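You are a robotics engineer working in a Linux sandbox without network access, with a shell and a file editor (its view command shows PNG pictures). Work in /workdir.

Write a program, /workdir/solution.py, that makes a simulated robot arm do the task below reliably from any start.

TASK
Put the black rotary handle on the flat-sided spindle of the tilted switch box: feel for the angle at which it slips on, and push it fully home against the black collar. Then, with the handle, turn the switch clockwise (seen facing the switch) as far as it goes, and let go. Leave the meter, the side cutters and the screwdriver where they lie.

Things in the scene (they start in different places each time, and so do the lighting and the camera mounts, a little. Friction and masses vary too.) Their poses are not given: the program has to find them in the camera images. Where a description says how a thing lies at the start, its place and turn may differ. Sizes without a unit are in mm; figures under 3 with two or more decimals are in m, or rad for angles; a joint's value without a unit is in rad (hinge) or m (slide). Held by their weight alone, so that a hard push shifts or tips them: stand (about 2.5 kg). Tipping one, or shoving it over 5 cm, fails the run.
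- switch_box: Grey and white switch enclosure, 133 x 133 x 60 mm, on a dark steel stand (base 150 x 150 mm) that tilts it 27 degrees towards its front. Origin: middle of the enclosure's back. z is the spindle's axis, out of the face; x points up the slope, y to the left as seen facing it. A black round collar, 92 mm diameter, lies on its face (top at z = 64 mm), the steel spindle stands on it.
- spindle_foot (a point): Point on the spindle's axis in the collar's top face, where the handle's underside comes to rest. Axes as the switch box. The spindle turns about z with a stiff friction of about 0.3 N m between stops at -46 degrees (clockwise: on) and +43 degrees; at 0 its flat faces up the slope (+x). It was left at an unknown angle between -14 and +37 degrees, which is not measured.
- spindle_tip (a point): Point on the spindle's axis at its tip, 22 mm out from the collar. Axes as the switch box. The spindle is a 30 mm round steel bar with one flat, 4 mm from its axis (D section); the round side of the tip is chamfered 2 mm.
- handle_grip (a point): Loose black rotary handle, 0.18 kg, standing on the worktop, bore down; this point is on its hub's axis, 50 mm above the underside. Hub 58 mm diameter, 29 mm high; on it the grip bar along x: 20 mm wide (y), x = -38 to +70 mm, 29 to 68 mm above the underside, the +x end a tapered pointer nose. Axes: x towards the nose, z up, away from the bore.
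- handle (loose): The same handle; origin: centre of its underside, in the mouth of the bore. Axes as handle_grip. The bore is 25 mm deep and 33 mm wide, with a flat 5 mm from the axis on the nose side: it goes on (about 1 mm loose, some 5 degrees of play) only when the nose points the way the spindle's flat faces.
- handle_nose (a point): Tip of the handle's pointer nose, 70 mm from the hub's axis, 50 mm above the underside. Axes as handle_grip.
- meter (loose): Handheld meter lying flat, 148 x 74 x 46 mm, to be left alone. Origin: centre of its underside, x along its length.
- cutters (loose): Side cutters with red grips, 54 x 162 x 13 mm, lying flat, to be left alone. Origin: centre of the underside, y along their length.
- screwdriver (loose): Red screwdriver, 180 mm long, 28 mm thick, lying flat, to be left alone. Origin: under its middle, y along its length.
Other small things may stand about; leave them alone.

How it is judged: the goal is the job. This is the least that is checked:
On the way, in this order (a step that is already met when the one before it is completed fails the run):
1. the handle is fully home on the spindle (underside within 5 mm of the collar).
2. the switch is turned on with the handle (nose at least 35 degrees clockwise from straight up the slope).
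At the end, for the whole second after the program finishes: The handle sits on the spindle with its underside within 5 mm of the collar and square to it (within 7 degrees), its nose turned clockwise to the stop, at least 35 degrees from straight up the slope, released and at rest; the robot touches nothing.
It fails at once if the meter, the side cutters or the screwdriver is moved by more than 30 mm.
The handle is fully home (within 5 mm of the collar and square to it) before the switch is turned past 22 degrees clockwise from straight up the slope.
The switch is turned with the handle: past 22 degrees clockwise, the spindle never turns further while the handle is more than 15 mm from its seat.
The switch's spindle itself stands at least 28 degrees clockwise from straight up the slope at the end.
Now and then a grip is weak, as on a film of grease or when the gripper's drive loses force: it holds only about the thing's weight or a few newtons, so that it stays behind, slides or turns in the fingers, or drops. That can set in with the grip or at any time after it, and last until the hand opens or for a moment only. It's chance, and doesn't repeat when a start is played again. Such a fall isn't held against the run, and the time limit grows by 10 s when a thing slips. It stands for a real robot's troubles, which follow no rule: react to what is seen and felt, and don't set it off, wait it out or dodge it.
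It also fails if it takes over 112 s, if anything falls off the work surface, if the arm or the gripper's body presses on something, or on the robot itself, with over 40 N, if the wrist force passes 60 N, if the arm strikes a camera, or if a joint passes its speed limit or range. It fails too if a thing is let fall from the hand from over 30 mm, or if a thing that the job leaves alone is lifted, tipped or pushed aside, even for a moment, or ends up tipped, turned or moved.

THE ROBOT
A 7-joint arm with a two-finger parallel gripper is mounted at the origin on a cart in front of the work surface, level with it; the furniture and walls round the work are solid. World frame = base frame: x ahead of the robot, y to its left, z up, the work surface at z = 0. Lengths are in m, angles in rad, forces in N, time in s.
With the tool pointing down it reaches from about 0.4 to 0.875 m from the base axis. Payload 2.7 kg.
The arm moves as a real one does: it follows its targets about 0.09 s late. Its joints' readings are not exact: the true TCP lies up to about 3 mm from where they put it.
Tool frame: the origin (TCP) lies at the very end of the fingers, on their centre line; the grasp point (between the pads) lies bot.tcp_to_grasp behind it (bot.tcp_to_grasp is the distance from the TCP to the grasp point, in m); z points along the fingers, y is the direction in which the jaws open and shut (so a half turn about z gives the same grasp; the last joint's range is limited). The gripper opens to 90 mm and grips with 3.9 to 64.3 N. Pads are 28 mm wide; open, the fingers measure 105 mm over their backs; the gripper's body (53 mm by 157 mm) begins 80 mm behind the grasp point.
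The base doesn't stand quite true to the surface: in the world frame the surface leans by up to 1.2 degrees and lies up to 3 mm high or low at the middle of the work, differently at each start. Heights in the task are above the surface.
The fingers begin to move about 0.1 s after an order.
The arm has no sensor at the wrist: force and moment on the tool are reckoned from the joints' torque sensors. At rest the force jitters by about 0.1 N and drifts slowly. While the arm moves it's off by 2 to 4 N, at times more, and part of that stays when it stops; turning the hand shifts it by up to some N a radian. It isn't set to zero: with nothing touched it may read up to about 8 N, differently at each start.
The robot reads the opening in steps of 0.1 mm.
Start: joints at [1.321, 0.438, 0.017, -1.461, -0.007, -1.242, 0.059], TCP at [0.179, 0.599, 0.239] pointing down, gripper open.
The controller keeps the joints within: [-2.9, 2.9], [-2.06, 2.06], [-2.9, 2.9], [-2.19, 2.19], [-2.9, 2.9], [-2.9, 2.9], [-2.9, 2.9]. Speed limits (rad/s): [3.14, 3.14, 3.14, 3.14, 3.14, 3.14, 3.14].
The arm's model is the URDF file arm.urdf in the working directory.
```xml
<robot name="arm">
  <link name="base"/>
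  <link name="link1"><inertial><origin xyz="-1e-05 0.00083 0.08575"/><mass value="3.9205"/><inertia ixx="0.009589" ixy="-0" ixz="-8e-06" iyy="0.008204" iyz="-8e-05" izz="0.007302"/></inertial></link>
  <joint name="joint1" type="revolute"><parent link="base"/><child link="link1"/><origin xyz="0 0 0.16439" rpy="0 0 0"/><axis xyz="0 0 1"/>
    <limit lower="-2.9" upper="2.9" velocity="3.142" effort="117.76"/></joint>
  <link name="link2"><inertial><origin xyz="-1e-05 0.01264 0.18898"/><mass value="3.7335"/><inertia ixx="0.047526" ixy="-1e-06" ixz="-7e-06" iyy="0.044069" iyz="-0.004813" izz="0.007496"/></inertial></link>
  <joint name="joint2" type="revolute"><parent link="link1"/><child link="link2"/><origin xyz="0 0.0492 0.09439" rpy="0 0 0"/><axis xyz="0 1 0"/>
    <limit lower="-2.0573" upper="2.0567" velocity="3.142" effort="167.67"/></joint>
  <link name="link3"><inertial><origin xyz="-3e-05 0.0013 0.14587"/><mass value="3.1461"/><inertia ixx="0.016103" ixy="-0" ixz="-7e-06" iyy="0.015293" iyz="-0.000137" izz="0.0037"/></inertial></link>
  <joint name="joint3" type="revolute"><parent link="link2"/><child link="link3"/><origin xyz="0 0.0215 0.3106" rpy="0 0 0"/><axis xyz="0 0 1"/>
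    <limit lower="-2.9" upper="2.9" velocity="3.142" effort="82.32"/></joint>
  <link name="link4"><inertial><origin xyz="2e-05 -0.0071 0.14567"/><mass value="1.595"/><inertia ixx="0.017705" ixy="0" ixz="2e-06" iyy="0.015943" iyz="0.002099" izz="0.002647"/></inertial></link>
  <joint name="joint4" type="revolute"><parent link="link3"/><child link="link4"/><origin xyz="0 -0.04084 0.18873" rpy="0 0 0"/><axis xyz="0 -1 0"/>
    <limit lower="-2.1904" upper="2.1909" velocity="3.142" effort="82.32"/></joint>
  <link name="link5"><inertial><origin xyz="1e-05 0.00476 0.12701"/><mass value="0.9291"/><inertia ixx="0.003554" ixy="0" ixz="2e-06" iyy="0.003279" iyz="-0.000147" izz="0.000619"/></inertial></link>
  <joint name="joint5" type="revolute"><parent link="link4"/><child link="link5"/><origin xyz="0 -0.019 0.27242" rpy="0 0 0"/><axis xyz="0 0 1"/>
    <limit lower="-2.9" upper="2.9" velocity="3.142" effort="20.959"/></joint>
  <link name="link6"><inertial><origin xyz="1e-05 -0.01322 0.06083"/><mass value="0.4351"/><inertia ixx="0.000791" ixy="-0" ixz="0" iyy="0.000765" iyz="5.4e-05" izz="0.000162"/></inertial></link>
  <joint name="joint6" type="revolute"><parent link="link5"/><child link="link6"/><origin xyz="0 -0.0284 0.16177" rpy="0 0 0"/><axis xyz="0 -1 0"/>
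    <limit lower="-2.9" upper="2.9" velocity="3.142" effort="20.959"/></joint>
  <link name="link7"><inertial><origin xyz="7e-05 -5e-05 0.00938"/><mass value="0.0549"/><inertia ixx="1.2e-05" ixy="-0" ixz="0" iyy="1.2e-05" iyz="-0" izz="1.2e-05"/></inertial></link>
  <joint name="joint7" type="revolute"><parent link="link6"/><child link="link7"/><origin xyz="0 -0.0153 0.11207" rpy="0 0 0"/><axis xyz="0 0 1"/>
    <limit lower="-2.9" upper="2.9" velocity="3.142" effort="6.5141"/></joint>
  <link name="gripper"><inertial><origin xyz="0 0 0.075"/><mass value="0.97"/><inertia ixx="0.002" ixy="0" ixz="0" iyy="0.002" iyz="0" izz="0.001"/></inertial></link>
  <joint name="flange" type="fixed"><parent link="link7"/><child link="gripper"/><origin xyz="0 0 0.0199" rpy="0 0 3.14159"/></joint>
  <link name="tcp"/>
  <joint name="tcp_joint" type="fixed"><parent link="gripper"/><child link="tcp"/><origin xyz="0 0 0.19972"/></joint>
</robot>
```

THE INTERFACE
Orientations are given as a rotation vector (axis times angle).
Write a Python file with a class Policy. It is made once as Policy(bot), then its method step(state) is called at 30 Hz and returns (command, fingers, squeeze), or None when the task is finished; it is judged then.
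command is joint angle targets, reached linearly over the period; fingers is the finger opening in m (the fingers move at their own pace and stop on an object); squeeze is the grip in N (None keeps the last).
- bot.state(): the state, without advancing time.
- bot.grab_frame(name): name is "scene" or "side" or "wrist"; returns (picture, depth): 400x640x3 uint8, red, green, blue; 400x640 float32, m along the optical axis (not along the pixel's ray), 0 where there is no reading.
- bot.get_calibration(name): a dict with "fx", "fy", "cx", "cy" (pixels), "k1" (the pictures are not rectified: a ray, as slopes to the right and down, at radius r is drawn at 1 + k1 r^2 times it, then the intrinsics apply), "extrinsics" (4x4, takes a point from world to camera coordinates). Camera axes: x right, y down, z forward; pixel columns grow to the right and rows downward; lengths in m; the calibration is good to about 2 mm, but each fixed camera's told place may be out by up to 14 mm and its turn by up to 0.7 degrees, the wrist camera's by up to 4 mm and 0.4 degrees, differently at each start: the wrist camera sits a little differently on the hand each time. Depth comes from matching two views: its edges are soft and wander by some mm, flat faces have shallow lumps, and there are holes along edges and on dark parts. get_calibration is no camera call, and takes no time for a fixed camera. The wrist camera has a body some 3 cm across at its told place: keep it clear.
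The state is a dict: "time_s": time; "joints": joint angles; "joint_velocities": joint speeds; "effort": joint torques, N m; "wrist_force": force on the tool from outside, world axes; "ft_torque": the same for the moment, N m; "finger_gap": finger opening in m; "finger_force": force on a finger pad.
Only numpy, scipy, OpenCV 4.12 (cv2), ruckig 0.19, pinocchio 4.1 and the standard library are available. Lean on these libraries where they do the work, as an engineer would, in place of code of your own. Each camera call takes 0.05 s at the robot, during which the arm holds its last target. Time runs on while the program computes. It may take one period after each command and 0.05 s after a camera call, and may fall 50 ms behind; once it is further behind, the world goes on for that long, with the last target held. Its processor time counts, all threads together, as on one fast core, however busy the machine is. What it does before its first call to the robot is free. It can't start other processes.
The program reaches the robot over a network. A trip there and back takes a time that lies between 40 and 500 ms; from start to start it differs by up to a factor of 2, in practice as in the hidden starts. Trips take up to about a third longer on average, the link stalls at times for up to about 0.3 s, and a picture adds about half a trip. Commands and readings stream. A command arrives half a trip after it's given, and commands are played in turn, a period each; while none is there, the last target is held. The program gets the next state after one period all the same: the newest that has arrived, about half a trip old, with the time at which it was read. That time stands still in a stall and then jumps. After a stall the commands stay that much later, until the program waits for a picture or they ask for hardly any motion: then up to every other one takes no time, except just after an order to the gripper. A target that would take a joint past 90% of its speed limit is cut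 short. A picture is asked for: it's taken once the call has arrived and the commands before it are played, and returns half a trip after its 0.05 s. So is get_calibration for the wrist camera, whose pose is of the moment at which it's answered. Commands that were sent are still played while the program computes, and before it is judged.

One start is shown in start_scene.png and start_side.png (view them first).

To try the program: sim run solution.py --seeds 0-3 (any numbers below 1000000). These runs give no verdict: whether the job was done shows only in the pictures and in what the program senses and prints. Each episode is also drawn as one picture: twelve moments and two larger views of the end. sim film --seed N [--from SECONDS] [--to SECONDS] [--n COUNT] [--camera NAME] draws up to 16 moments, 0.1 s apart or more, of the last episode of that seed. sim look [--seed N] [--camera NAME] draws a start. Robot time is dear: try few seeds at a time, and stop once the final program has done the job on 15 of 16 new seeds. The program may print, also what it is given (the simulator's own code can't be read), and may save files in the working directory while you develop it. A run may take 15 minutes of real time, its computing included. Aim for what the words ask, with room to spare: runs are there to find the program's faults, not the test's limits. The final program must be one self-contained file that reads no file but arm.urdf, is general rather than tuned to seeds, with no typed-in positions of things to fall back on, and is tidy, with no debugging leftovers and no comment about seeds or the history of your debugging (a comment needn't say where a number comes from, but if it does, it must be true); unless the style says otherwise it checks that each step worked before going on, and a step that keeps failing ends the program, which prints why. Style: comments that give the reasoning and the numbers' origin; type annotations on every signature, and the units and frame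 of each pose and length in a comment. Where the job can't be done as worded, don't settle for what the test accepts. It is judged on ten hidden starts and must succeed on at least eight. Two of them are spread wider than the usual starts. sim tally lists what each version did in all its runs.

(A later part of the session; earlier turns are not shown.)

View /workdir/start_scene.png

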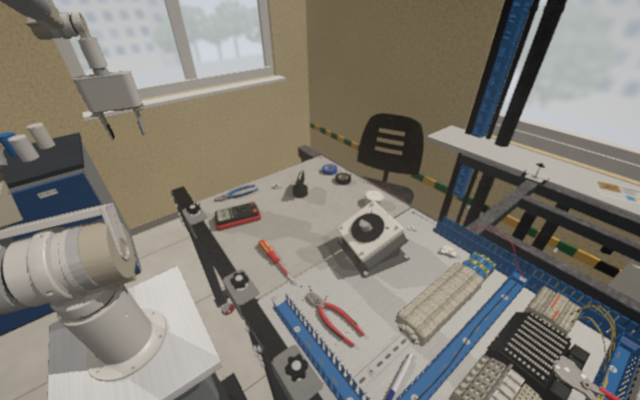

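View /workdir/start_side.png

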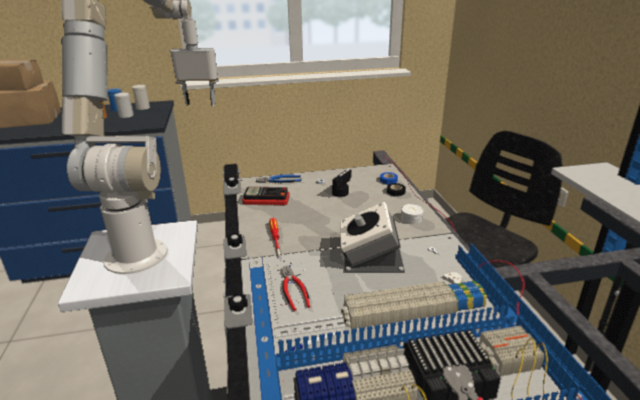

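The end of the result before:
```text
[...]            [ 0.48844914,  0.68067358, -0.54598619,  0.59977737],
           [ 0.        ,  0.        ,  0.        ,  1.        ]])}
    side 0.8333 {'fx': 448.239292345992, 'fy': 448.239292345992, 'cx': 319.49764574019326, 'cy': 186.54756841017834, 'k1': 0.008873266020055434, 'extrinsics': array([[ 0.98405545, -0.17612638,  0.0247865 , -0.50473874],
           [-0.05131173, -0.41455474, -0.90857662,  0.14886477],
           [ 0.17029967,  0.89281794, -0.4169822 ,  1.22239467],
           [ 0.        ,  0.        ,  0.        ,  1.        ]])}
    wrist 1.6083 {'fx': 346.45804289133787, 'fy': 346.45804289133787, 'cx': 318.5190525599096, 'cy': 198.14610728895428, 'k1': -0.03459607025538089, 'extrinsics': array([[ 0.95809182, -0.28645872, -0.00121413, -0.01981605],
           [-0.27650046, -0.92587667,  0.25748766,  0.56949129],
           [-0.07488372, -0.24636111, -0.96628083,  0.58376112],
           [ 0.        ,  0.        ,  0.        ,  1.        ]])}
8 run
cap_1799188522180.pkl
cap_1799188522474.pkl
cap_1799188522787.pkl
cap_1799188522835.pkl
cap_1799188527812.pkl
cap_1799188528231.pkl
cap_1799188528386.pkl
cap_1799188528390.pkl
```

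```bash
cd /workdir; cat > util.py <<'E'
import numpy as np, cv2, pickle, glob
def cloud(fr,cal):
    img,d=fr
    v,u=np.mgrid[:400,:640]
    x=(u-cal['cx'])/cal['fx'];y=(v-cal['cy'])/cal['fy']
    xu,yu=x,y
    for _ in range(6):
        s=1+cal['k1']*(xu**2+yu**2); xu=x/s;yu=y/s
    P=np.stack([xu*d,yu*d,d],-1)
    T=np.linalg.inv(cal['extrinsics'])
    return P@T[:3,:3].T+T[:3,3]
E
cat > v1.py <<'E'
from util import *
rows=[];tops=[]
for f in sorted(glob.glob('data/cap_*')):
    d=pickle.load(open(f,'rb'))
    rows.append(cv2.resize(d['side'][0][0][140:340,200:520],None,fx=1.5,fy=1.5))
    top=np.zeros((300,250,3),np.uint8)
    for n in('scene','side'):
        P=cloud(*d[n]);m=(d[n][0][1]>0)&(P[...,2]>-.03)
        p=P[m];o=np.argsort(p[:,2]);p=p[o]
        i=((0.6-p[:,1])/.004).astype(int);j=((p[:,0]-.2)/.004).astype(int)
        k=(i>=0)&(i<300)&(j>=0)&(j<250)
        c=cv2.applyColorMap(np.clip((p[:,2]+.02)/.2*255,0,255).astype(np.uint8)[:,None],cv2.COLORMAP_TURBO)[:,0]
        top[i[k],j[k]]=c[k]
    tops.append(cv2.resize(top,None,fx=1.8,fy=1.8,interpolation=0))
cv2.imwrite('a.png',np.vstack([np.hstack(rows[i:i+2]) for i in (0,2,4,6)])[...,::-1])
cv2.imwrite('b.png',np.vstack([np.hstack(tops[:4]),np.hstack(tops[4:])]))
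o=[]
for n in('scene','side','wrist'):
    o.append(np.hstack([d[n][0][0][...,::-1],cv2.applyColorMap(np.clip(d[n][0][1]/1.8*255,0,255).astype(np.uint8),cv2.COLORMAP_TURBO)]))
    print(np.linalg.inv(d[n][1]['extrinsics']))
cv2.imwrite('c.png',np.vstack(o))
import pinocchio as pin
m=pin.buildModelFromUrdf('arm.urdf');da=m.createData();pin.framesForwardKinematics(m,da,d['st']['joints']);T=da.oMf[m.getFrameId('tcp')].homogeneous
print(T);print(np.linalg.inv(T)@np.linalg.inv(d['wrist'][1]['extrinsics']))
E
python3 v1.py
```

View /workdir/a.png

View /workdir/b.png

View /workdir/c.png

```text
[[ 0.83068965 -0.35347344  0.43012933  0.17227296]
 [-0.55668044 -0.51646409  0.65067021 -0.49070068]
 [-0.00784828 -0.77994959 -0.62579312  0.62572075]
 [ 0.          0.          0.          1.        ]]
[[ 0.98147006 -0.08472474  0.17186691  0.31736718]
 [-0.19157537 -0.45224327  0.87107687 -1.08797762]
 [ 0.00392389 -0.88786133 -0.4600944   0.71293039]
 [ 0.          0.          0.          1.        ]]
[[ 0.95810041 -0.27646991 -0.07488654  0.22014034]
 [-0.28642992 -0.92588668 -0.24635698  0.66542042]
 [-0.00122616  0.25748447 -0.96628166  0.41742957]
 [ 0.          0.          0.          1.        ]]
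[[ 2.86730993e-01  9.58010979e-01 -5.48811925e-04  1.79033035e-01]
 [ 9.58009703e-01 -2.86731508e-01 -1.56536671e-03  5.98381702e-01]
 [-1.65700017e-03 -7.69279979e-05 -9.99998624e-01  2.37629517e-01]
 [ 0.00000000e+00  0.00000000e+00  0.00000000e+00  1.00000000e+00]]
[[ 3.16466444e-04 -9.66707565e-01 -2.55883537e-01  7.57125489e-02]
 [ 9.99999290e-01  5.99865882e-04 -1.02948658e-03  2.01453041e-02]
 [ 1.14870827e-03 -2.55883030e-01  9.66707068e-01 -1.79927308e-01]
 [ 0.00000000e+00  0.00000000e+00  0.00000000e+00  1.00000000e+00]]
```

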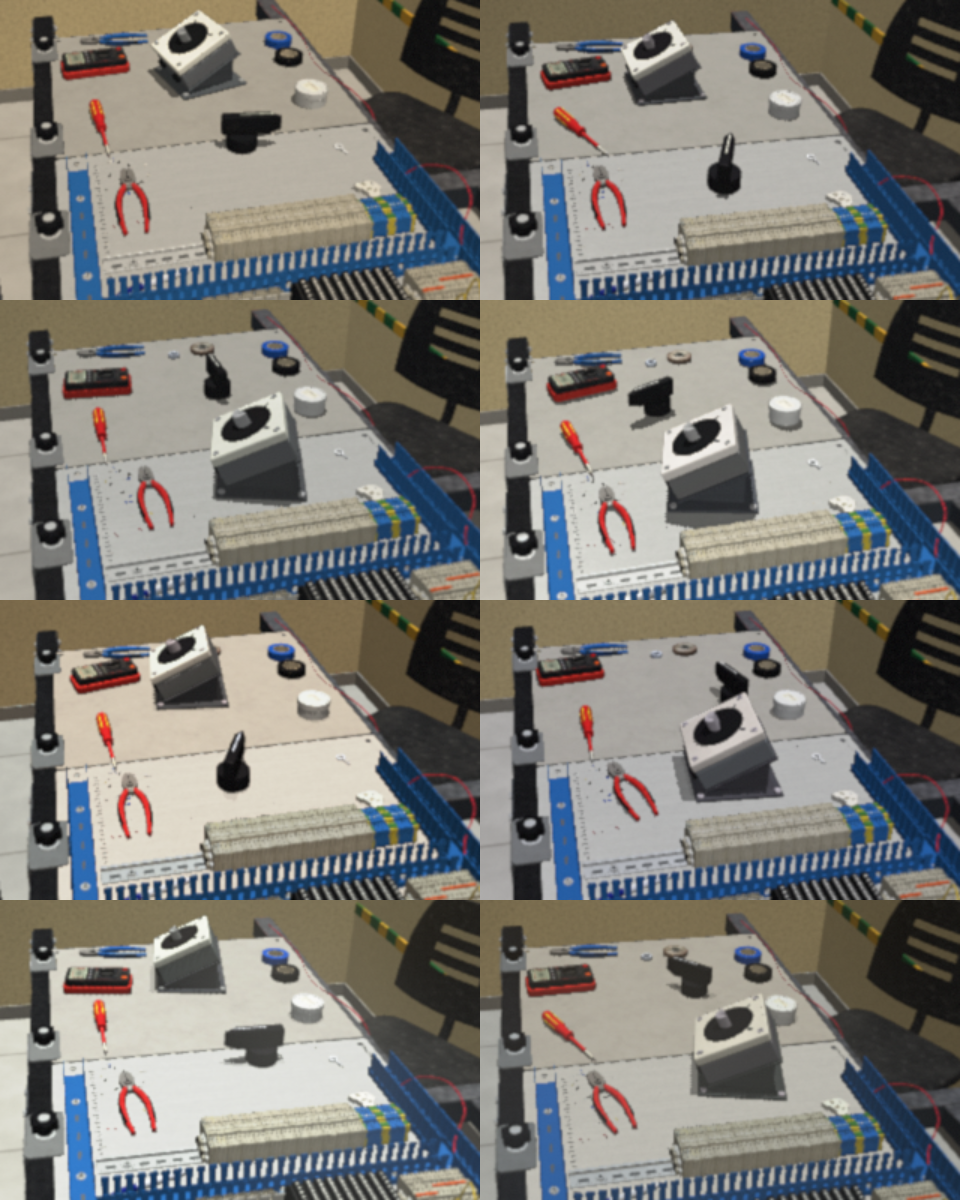

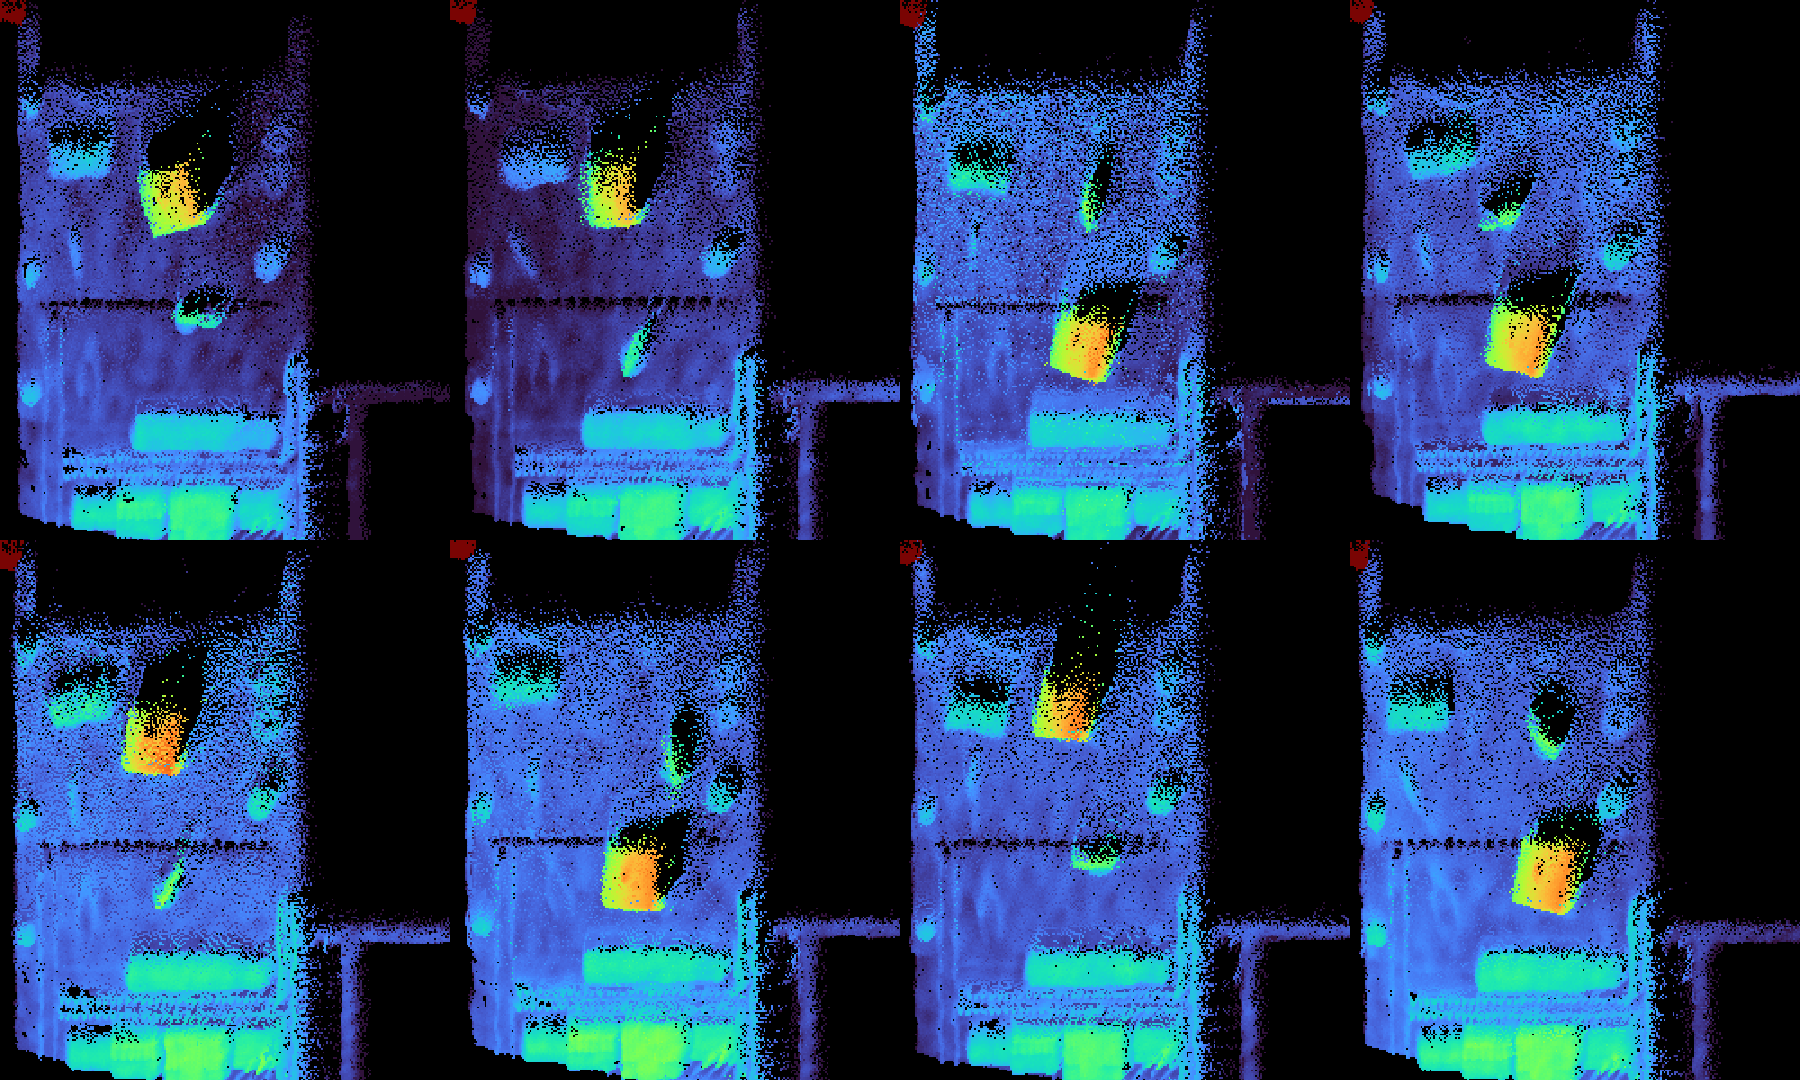

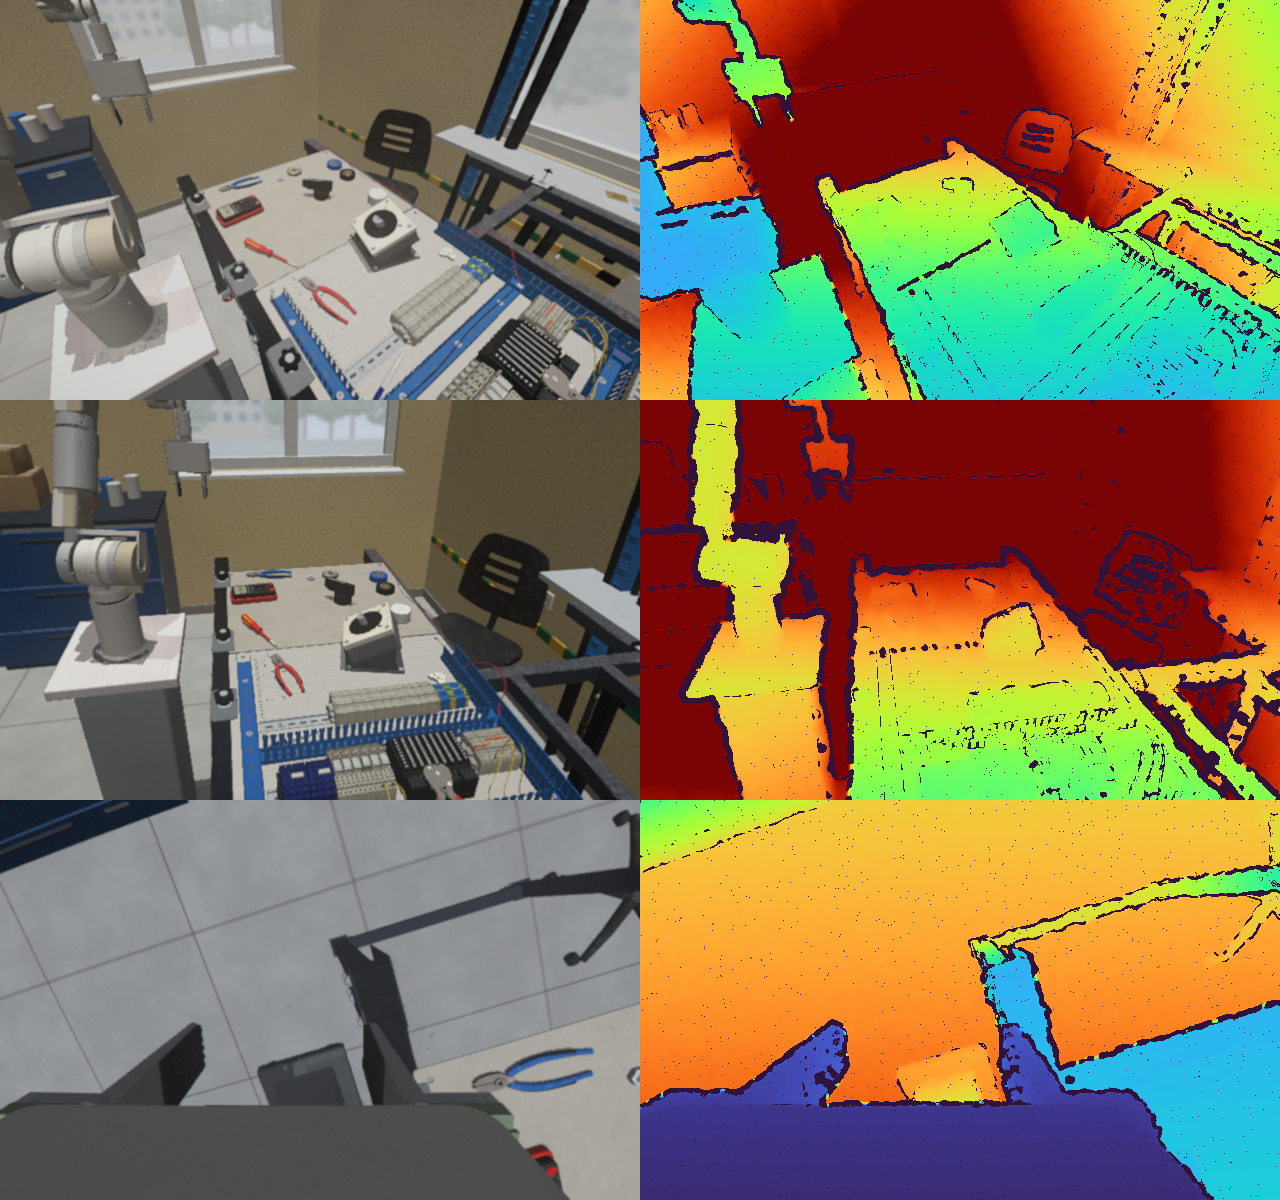

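```bash
cd /workdir; cat > cap2.py <<'E'
import numpy as np, pickle, time, cv2, pinocchio as pin
from scipy import ndimage
from scipy.spatial.transform import Rotation as Rot
def cloud(fr,cal):
    img,d=fr
    v,u=np.mgrid[:400,:640]
    x=(u-cal['cx'])/cal['fx'];y=(v-cal['cy'])/cal['fy']
    xu,yu=x,y
    for _ in range(3):
        s=1+cal['k1']*(xu**2+yu**2); xu=x/s;yu=y/s
    P=np.stack([xu*d,yu*d,d],-1)
    T=np.linalg.inv(cal['extrinsics'])
    return P@T[:3,:3].T+T[:3,3]
def T(p=(0,0,0),r=(0,0,0)):
    M=np.eye(4);M[:3,:3]=Rot.from_rotvec(r).as_matrix();M[:3,3]=p;return M
FL=T(r=(np.pi,0,0))
class Policy:
    def __init__(s,bot):
        s.bot=bot;s.m=pin.buildModelFromUrdf('arm.urdf');s.d=s.m.createData();s.f=s.m.getFrameId('tcp');s.g=s.run();s.q=None;s.D=[];s.log=[];s.fing=.09;s.sq=40
    def fk(s,q):
        pin.framesForwardKinematics(s.m,s.d,q);return s.d.oMf[s.f].homogeneous.copy()
    def ik(s,G,q):
        q=q.copy()
        for _ in range(100):
            C=s.fk(q);e=np.r_[G[:3,3]-C[:3,3],pin.log3(G[:3,:3]@C[:3,:3].T)]
            if np.abs(e).max()<1e-6:break
            J=pin.computeFrameJacobian(s.m,s.d,q,s.f,pin.LOCAL_WORLD_ALIGNED);J[:,2]=0
            dq=J.T@np.linalg.solve(J@J.T+1e-4*np.eye(6),e);q+=dq*min(1,.2/np.abs(dq).max())
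        return q
    def go(s,G):
        q0=s.q.copy();q1=s.ik(G,q0);n=int(30*max(.8,np.abs(q1-q0).max()*1.5))
        for i in range(1,n+1):
            t=i/n;s.q=q0+(q1-q0)*t**3*(10-15*t+6*t*t);yield
        for i in range(10):yield
    def snap(s,tag):
        fr=s.bot.grab_frame('wrist');c=s.bot.get_calibration('wrist');s.D.append((tag,fr,c,s.fk(s.bot.state()['joints']),s.fk(s.q)));return fr,c
    def run(s):
        yield from s.go(T((.58,.08,.36))@FL)
        fr,c=s.snap('over');P=cloud(fr,c)
        m=(fr[1]>.25)&(P[...,2]>.09)&(P[...,0]>.4)&(P[...,0]<.85)&(np.abs(P[...,1])<.35)
        l,n=ndimage.label(m);k=np.argmax(np.bincount(l.ravel())[1:])+1;p=P[ndimage.binary_erosion(l==k,iterations=3)]
        cen=p.mean(0);nn=np.linalg.svd(p-cen,full_matrices=False)[2][2];nn*=np.sign(nn[2]);print(cen,nn)
        B=T(cen,(0,0,np.arctan2(-nn[1],-nn[0])))@T(r=(0,-np.radians(27),0))
        m=(fr[1]>.25)&(P[...,2]>.045)&(P[...,0]>.5)&(P[...,0]<.85)&(P[...,1]>-.25)&(P[...,1]<.45)&(fr[0].max(-1)<80)&(np.linalg.norm(P[...,:2]-cen[:2],axis=-1)>.14)
        h=np.median(P[m],0);print(h)
        yield from s.go(T((h[0]-.03,h[1],.12))@FL);s.snap('h0')
        yield from s.go(T((h[0],h[1],.12),(0,0,1.5))@T((-.03,0,0))@FL);s.snap('h1')
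        yield from s.go(T((h[0],h[1],.04))@T(r=(0,-.8,0))@T((-.03,0,.1))@FL);s.snap('h2')
        yield from s.go(T((h[0],h[1],.25))@FL)
        yield from s.go(B@T((-.04,0,.07))@FL);s.snap('b0')
        yield from s.go(B@T(r=(0,0,1.3))@T((-.04,0,.07))@FL);s.snap('b1')
        yield from s.go(B@T(r=(0,0,-1.3))@T((-.04,0,.07))@FL);s.snap('b2')
        s.fing=.02
        yield from s.go(B@T((0,0,.07))@FL);s.snap('b3')
        pickle.dump((s.D,s.log),open('/workdir/data/w_%d.pkl'%(time.time()*1000),'wb'))
    def step(s,st):
        if s.q is None:s.q=st['joints'].copy()
        s.log.append((st,s.q.copy()))
        try:next(s.g)
        except StopIteration:return None
        return s.q,s.fing,s.sq
E
sim run cap2.py --seeds 0-3
cat > v2.py <<'E'
from util import *
for i,f in enumerate(sorted(glob.glob('data/w_*'))):
    D,log=pickle.load(open(f,'rb'))
    im=[d[1][0][...,::-1] for d in D]
    de=[cv2.applyColorMap(np.clip((d[1][1]-.15)/.2*255,0,255).astype(np.uint8),cv2.COLORMAP_TURBO) for d in D]
    cv2.imwrite(f'w{i}.png',np.vstack([np.hstack(im[:3]),np.hstack(im[3:6]),np.hstack(im[6:8]+[de[7]]),np.hstack([de[1],de[3],de[4]])]))
    np.set_printoptions(precision=4,suppress=True)
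    for d in D[:3]: print((np.linalg.inv(d[3])@np.linalg.inv(d[2]['extrinsics']))[:3,3], d[3][:3,3]-d[4][:3,3])
E
python3 v2.py
```

View /workdir/w0.png

View /workdir/w2.png

```text
seed 0: ran (30.57 s, 0.06 s of it while the program computed)
  peaks (forces smoothed over 0.04 s; joint_speed as a share of its limit): {'wrist_N': 5.63, 'joint_speed': 0.41}
  printed:
    [ 0.62788559 -0.16741632  0.11422776] [-0.23290881  0.09358935  0.96798477]
    [0.62027407 0.127962   0.07005456]
seed 1: ran (31.37 s, 0.06 s of it while the program computed)
  peaks (forces smoothed over 0.04 s; joint_speed as a share of its limit): {'wrist_N': 3.05, 'joint_speed': 0.4}
  printed:
    [0.59284983 0.16366015 0.11157628] [-0.19257272 -0.0663313   0.97903826]
    [ 0.62303129 -0.10007397  0.05969063]
seed 2: ran (32.63 s, 0.05 s of it while the program computed)
  peaks (forces smoothed over 0.04 s; joint_speed as a share of its limit): {'wrist_N': 3.32, 'joint_speed': 0.4}
  printed:
    [ 0.59204314 -0.16627249  0.11253363] [-0.19002815  0.06087388  0.97988962]
    [0.54648005 0.10746985 0.0659466 ]
seed 3: ran (31.32 s, 0.05 s of it while the program computed)
  peaks (forces smoothed over 0.04 s; joint_speed as a share of its limit): {'wrist_N': 3.37, 'joint_speed': 0.4}
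  printed:
    [0.5737023  0.16282471 0.11294271] [-0.16471798 -0.02659285  0.98598215]
    [ 0.60405839 -0.18692435  0.06068692]
seed 0 drawn, picture: /workdir/pics/film_12_0.png
seed 1 drawn, picture: /workdir/pics/film_12_1.png
seed 2 drawn, picture: /workdir/pics/film_12_2.png
seed 3 drawn, picture: /workdir/pics/film_12_3.png
4 run
[ 0.0757  0.0201 -0.1799] [-0.      0.0001 -0.    ]
[ 0.0757  0.0201 -0.1799] [0.0001 0.0001 0.0001]
[ 0.0757  0.0201 -0.1799] [ 0.0001 -0.0002  0.    ]
[ 0.0757  0.0201 -0.1799] [-0.      0.0002 -0.    ]
[ 0.0757  0.0201 -0.1799] [ 0.0001 -0.0001  0.0001]
[ 0.0757  0.0201 -0.1799] [-0.     -0.0002  0.    ]
[ 0.0757  0.0201 -0.1799] [-0.      0.0002 -0.    ]
[ 0.0757  0.0201 -0.1799] [ 0.     -0.0007  0.0002]
[ 0.0757  0.0201 -0.1799] [-0.     -0.0002 -0.    ]
[ 0.0757  0.0201 -0.1799] [-0.      0.0002 -0.    ]
[ 0.0757  0.0201 -0.1799] [0.     0.0001 0.    ]
[ 0.0757  0.0201 -0.1799] [ 0.     -0.0002 -0.0001]
```

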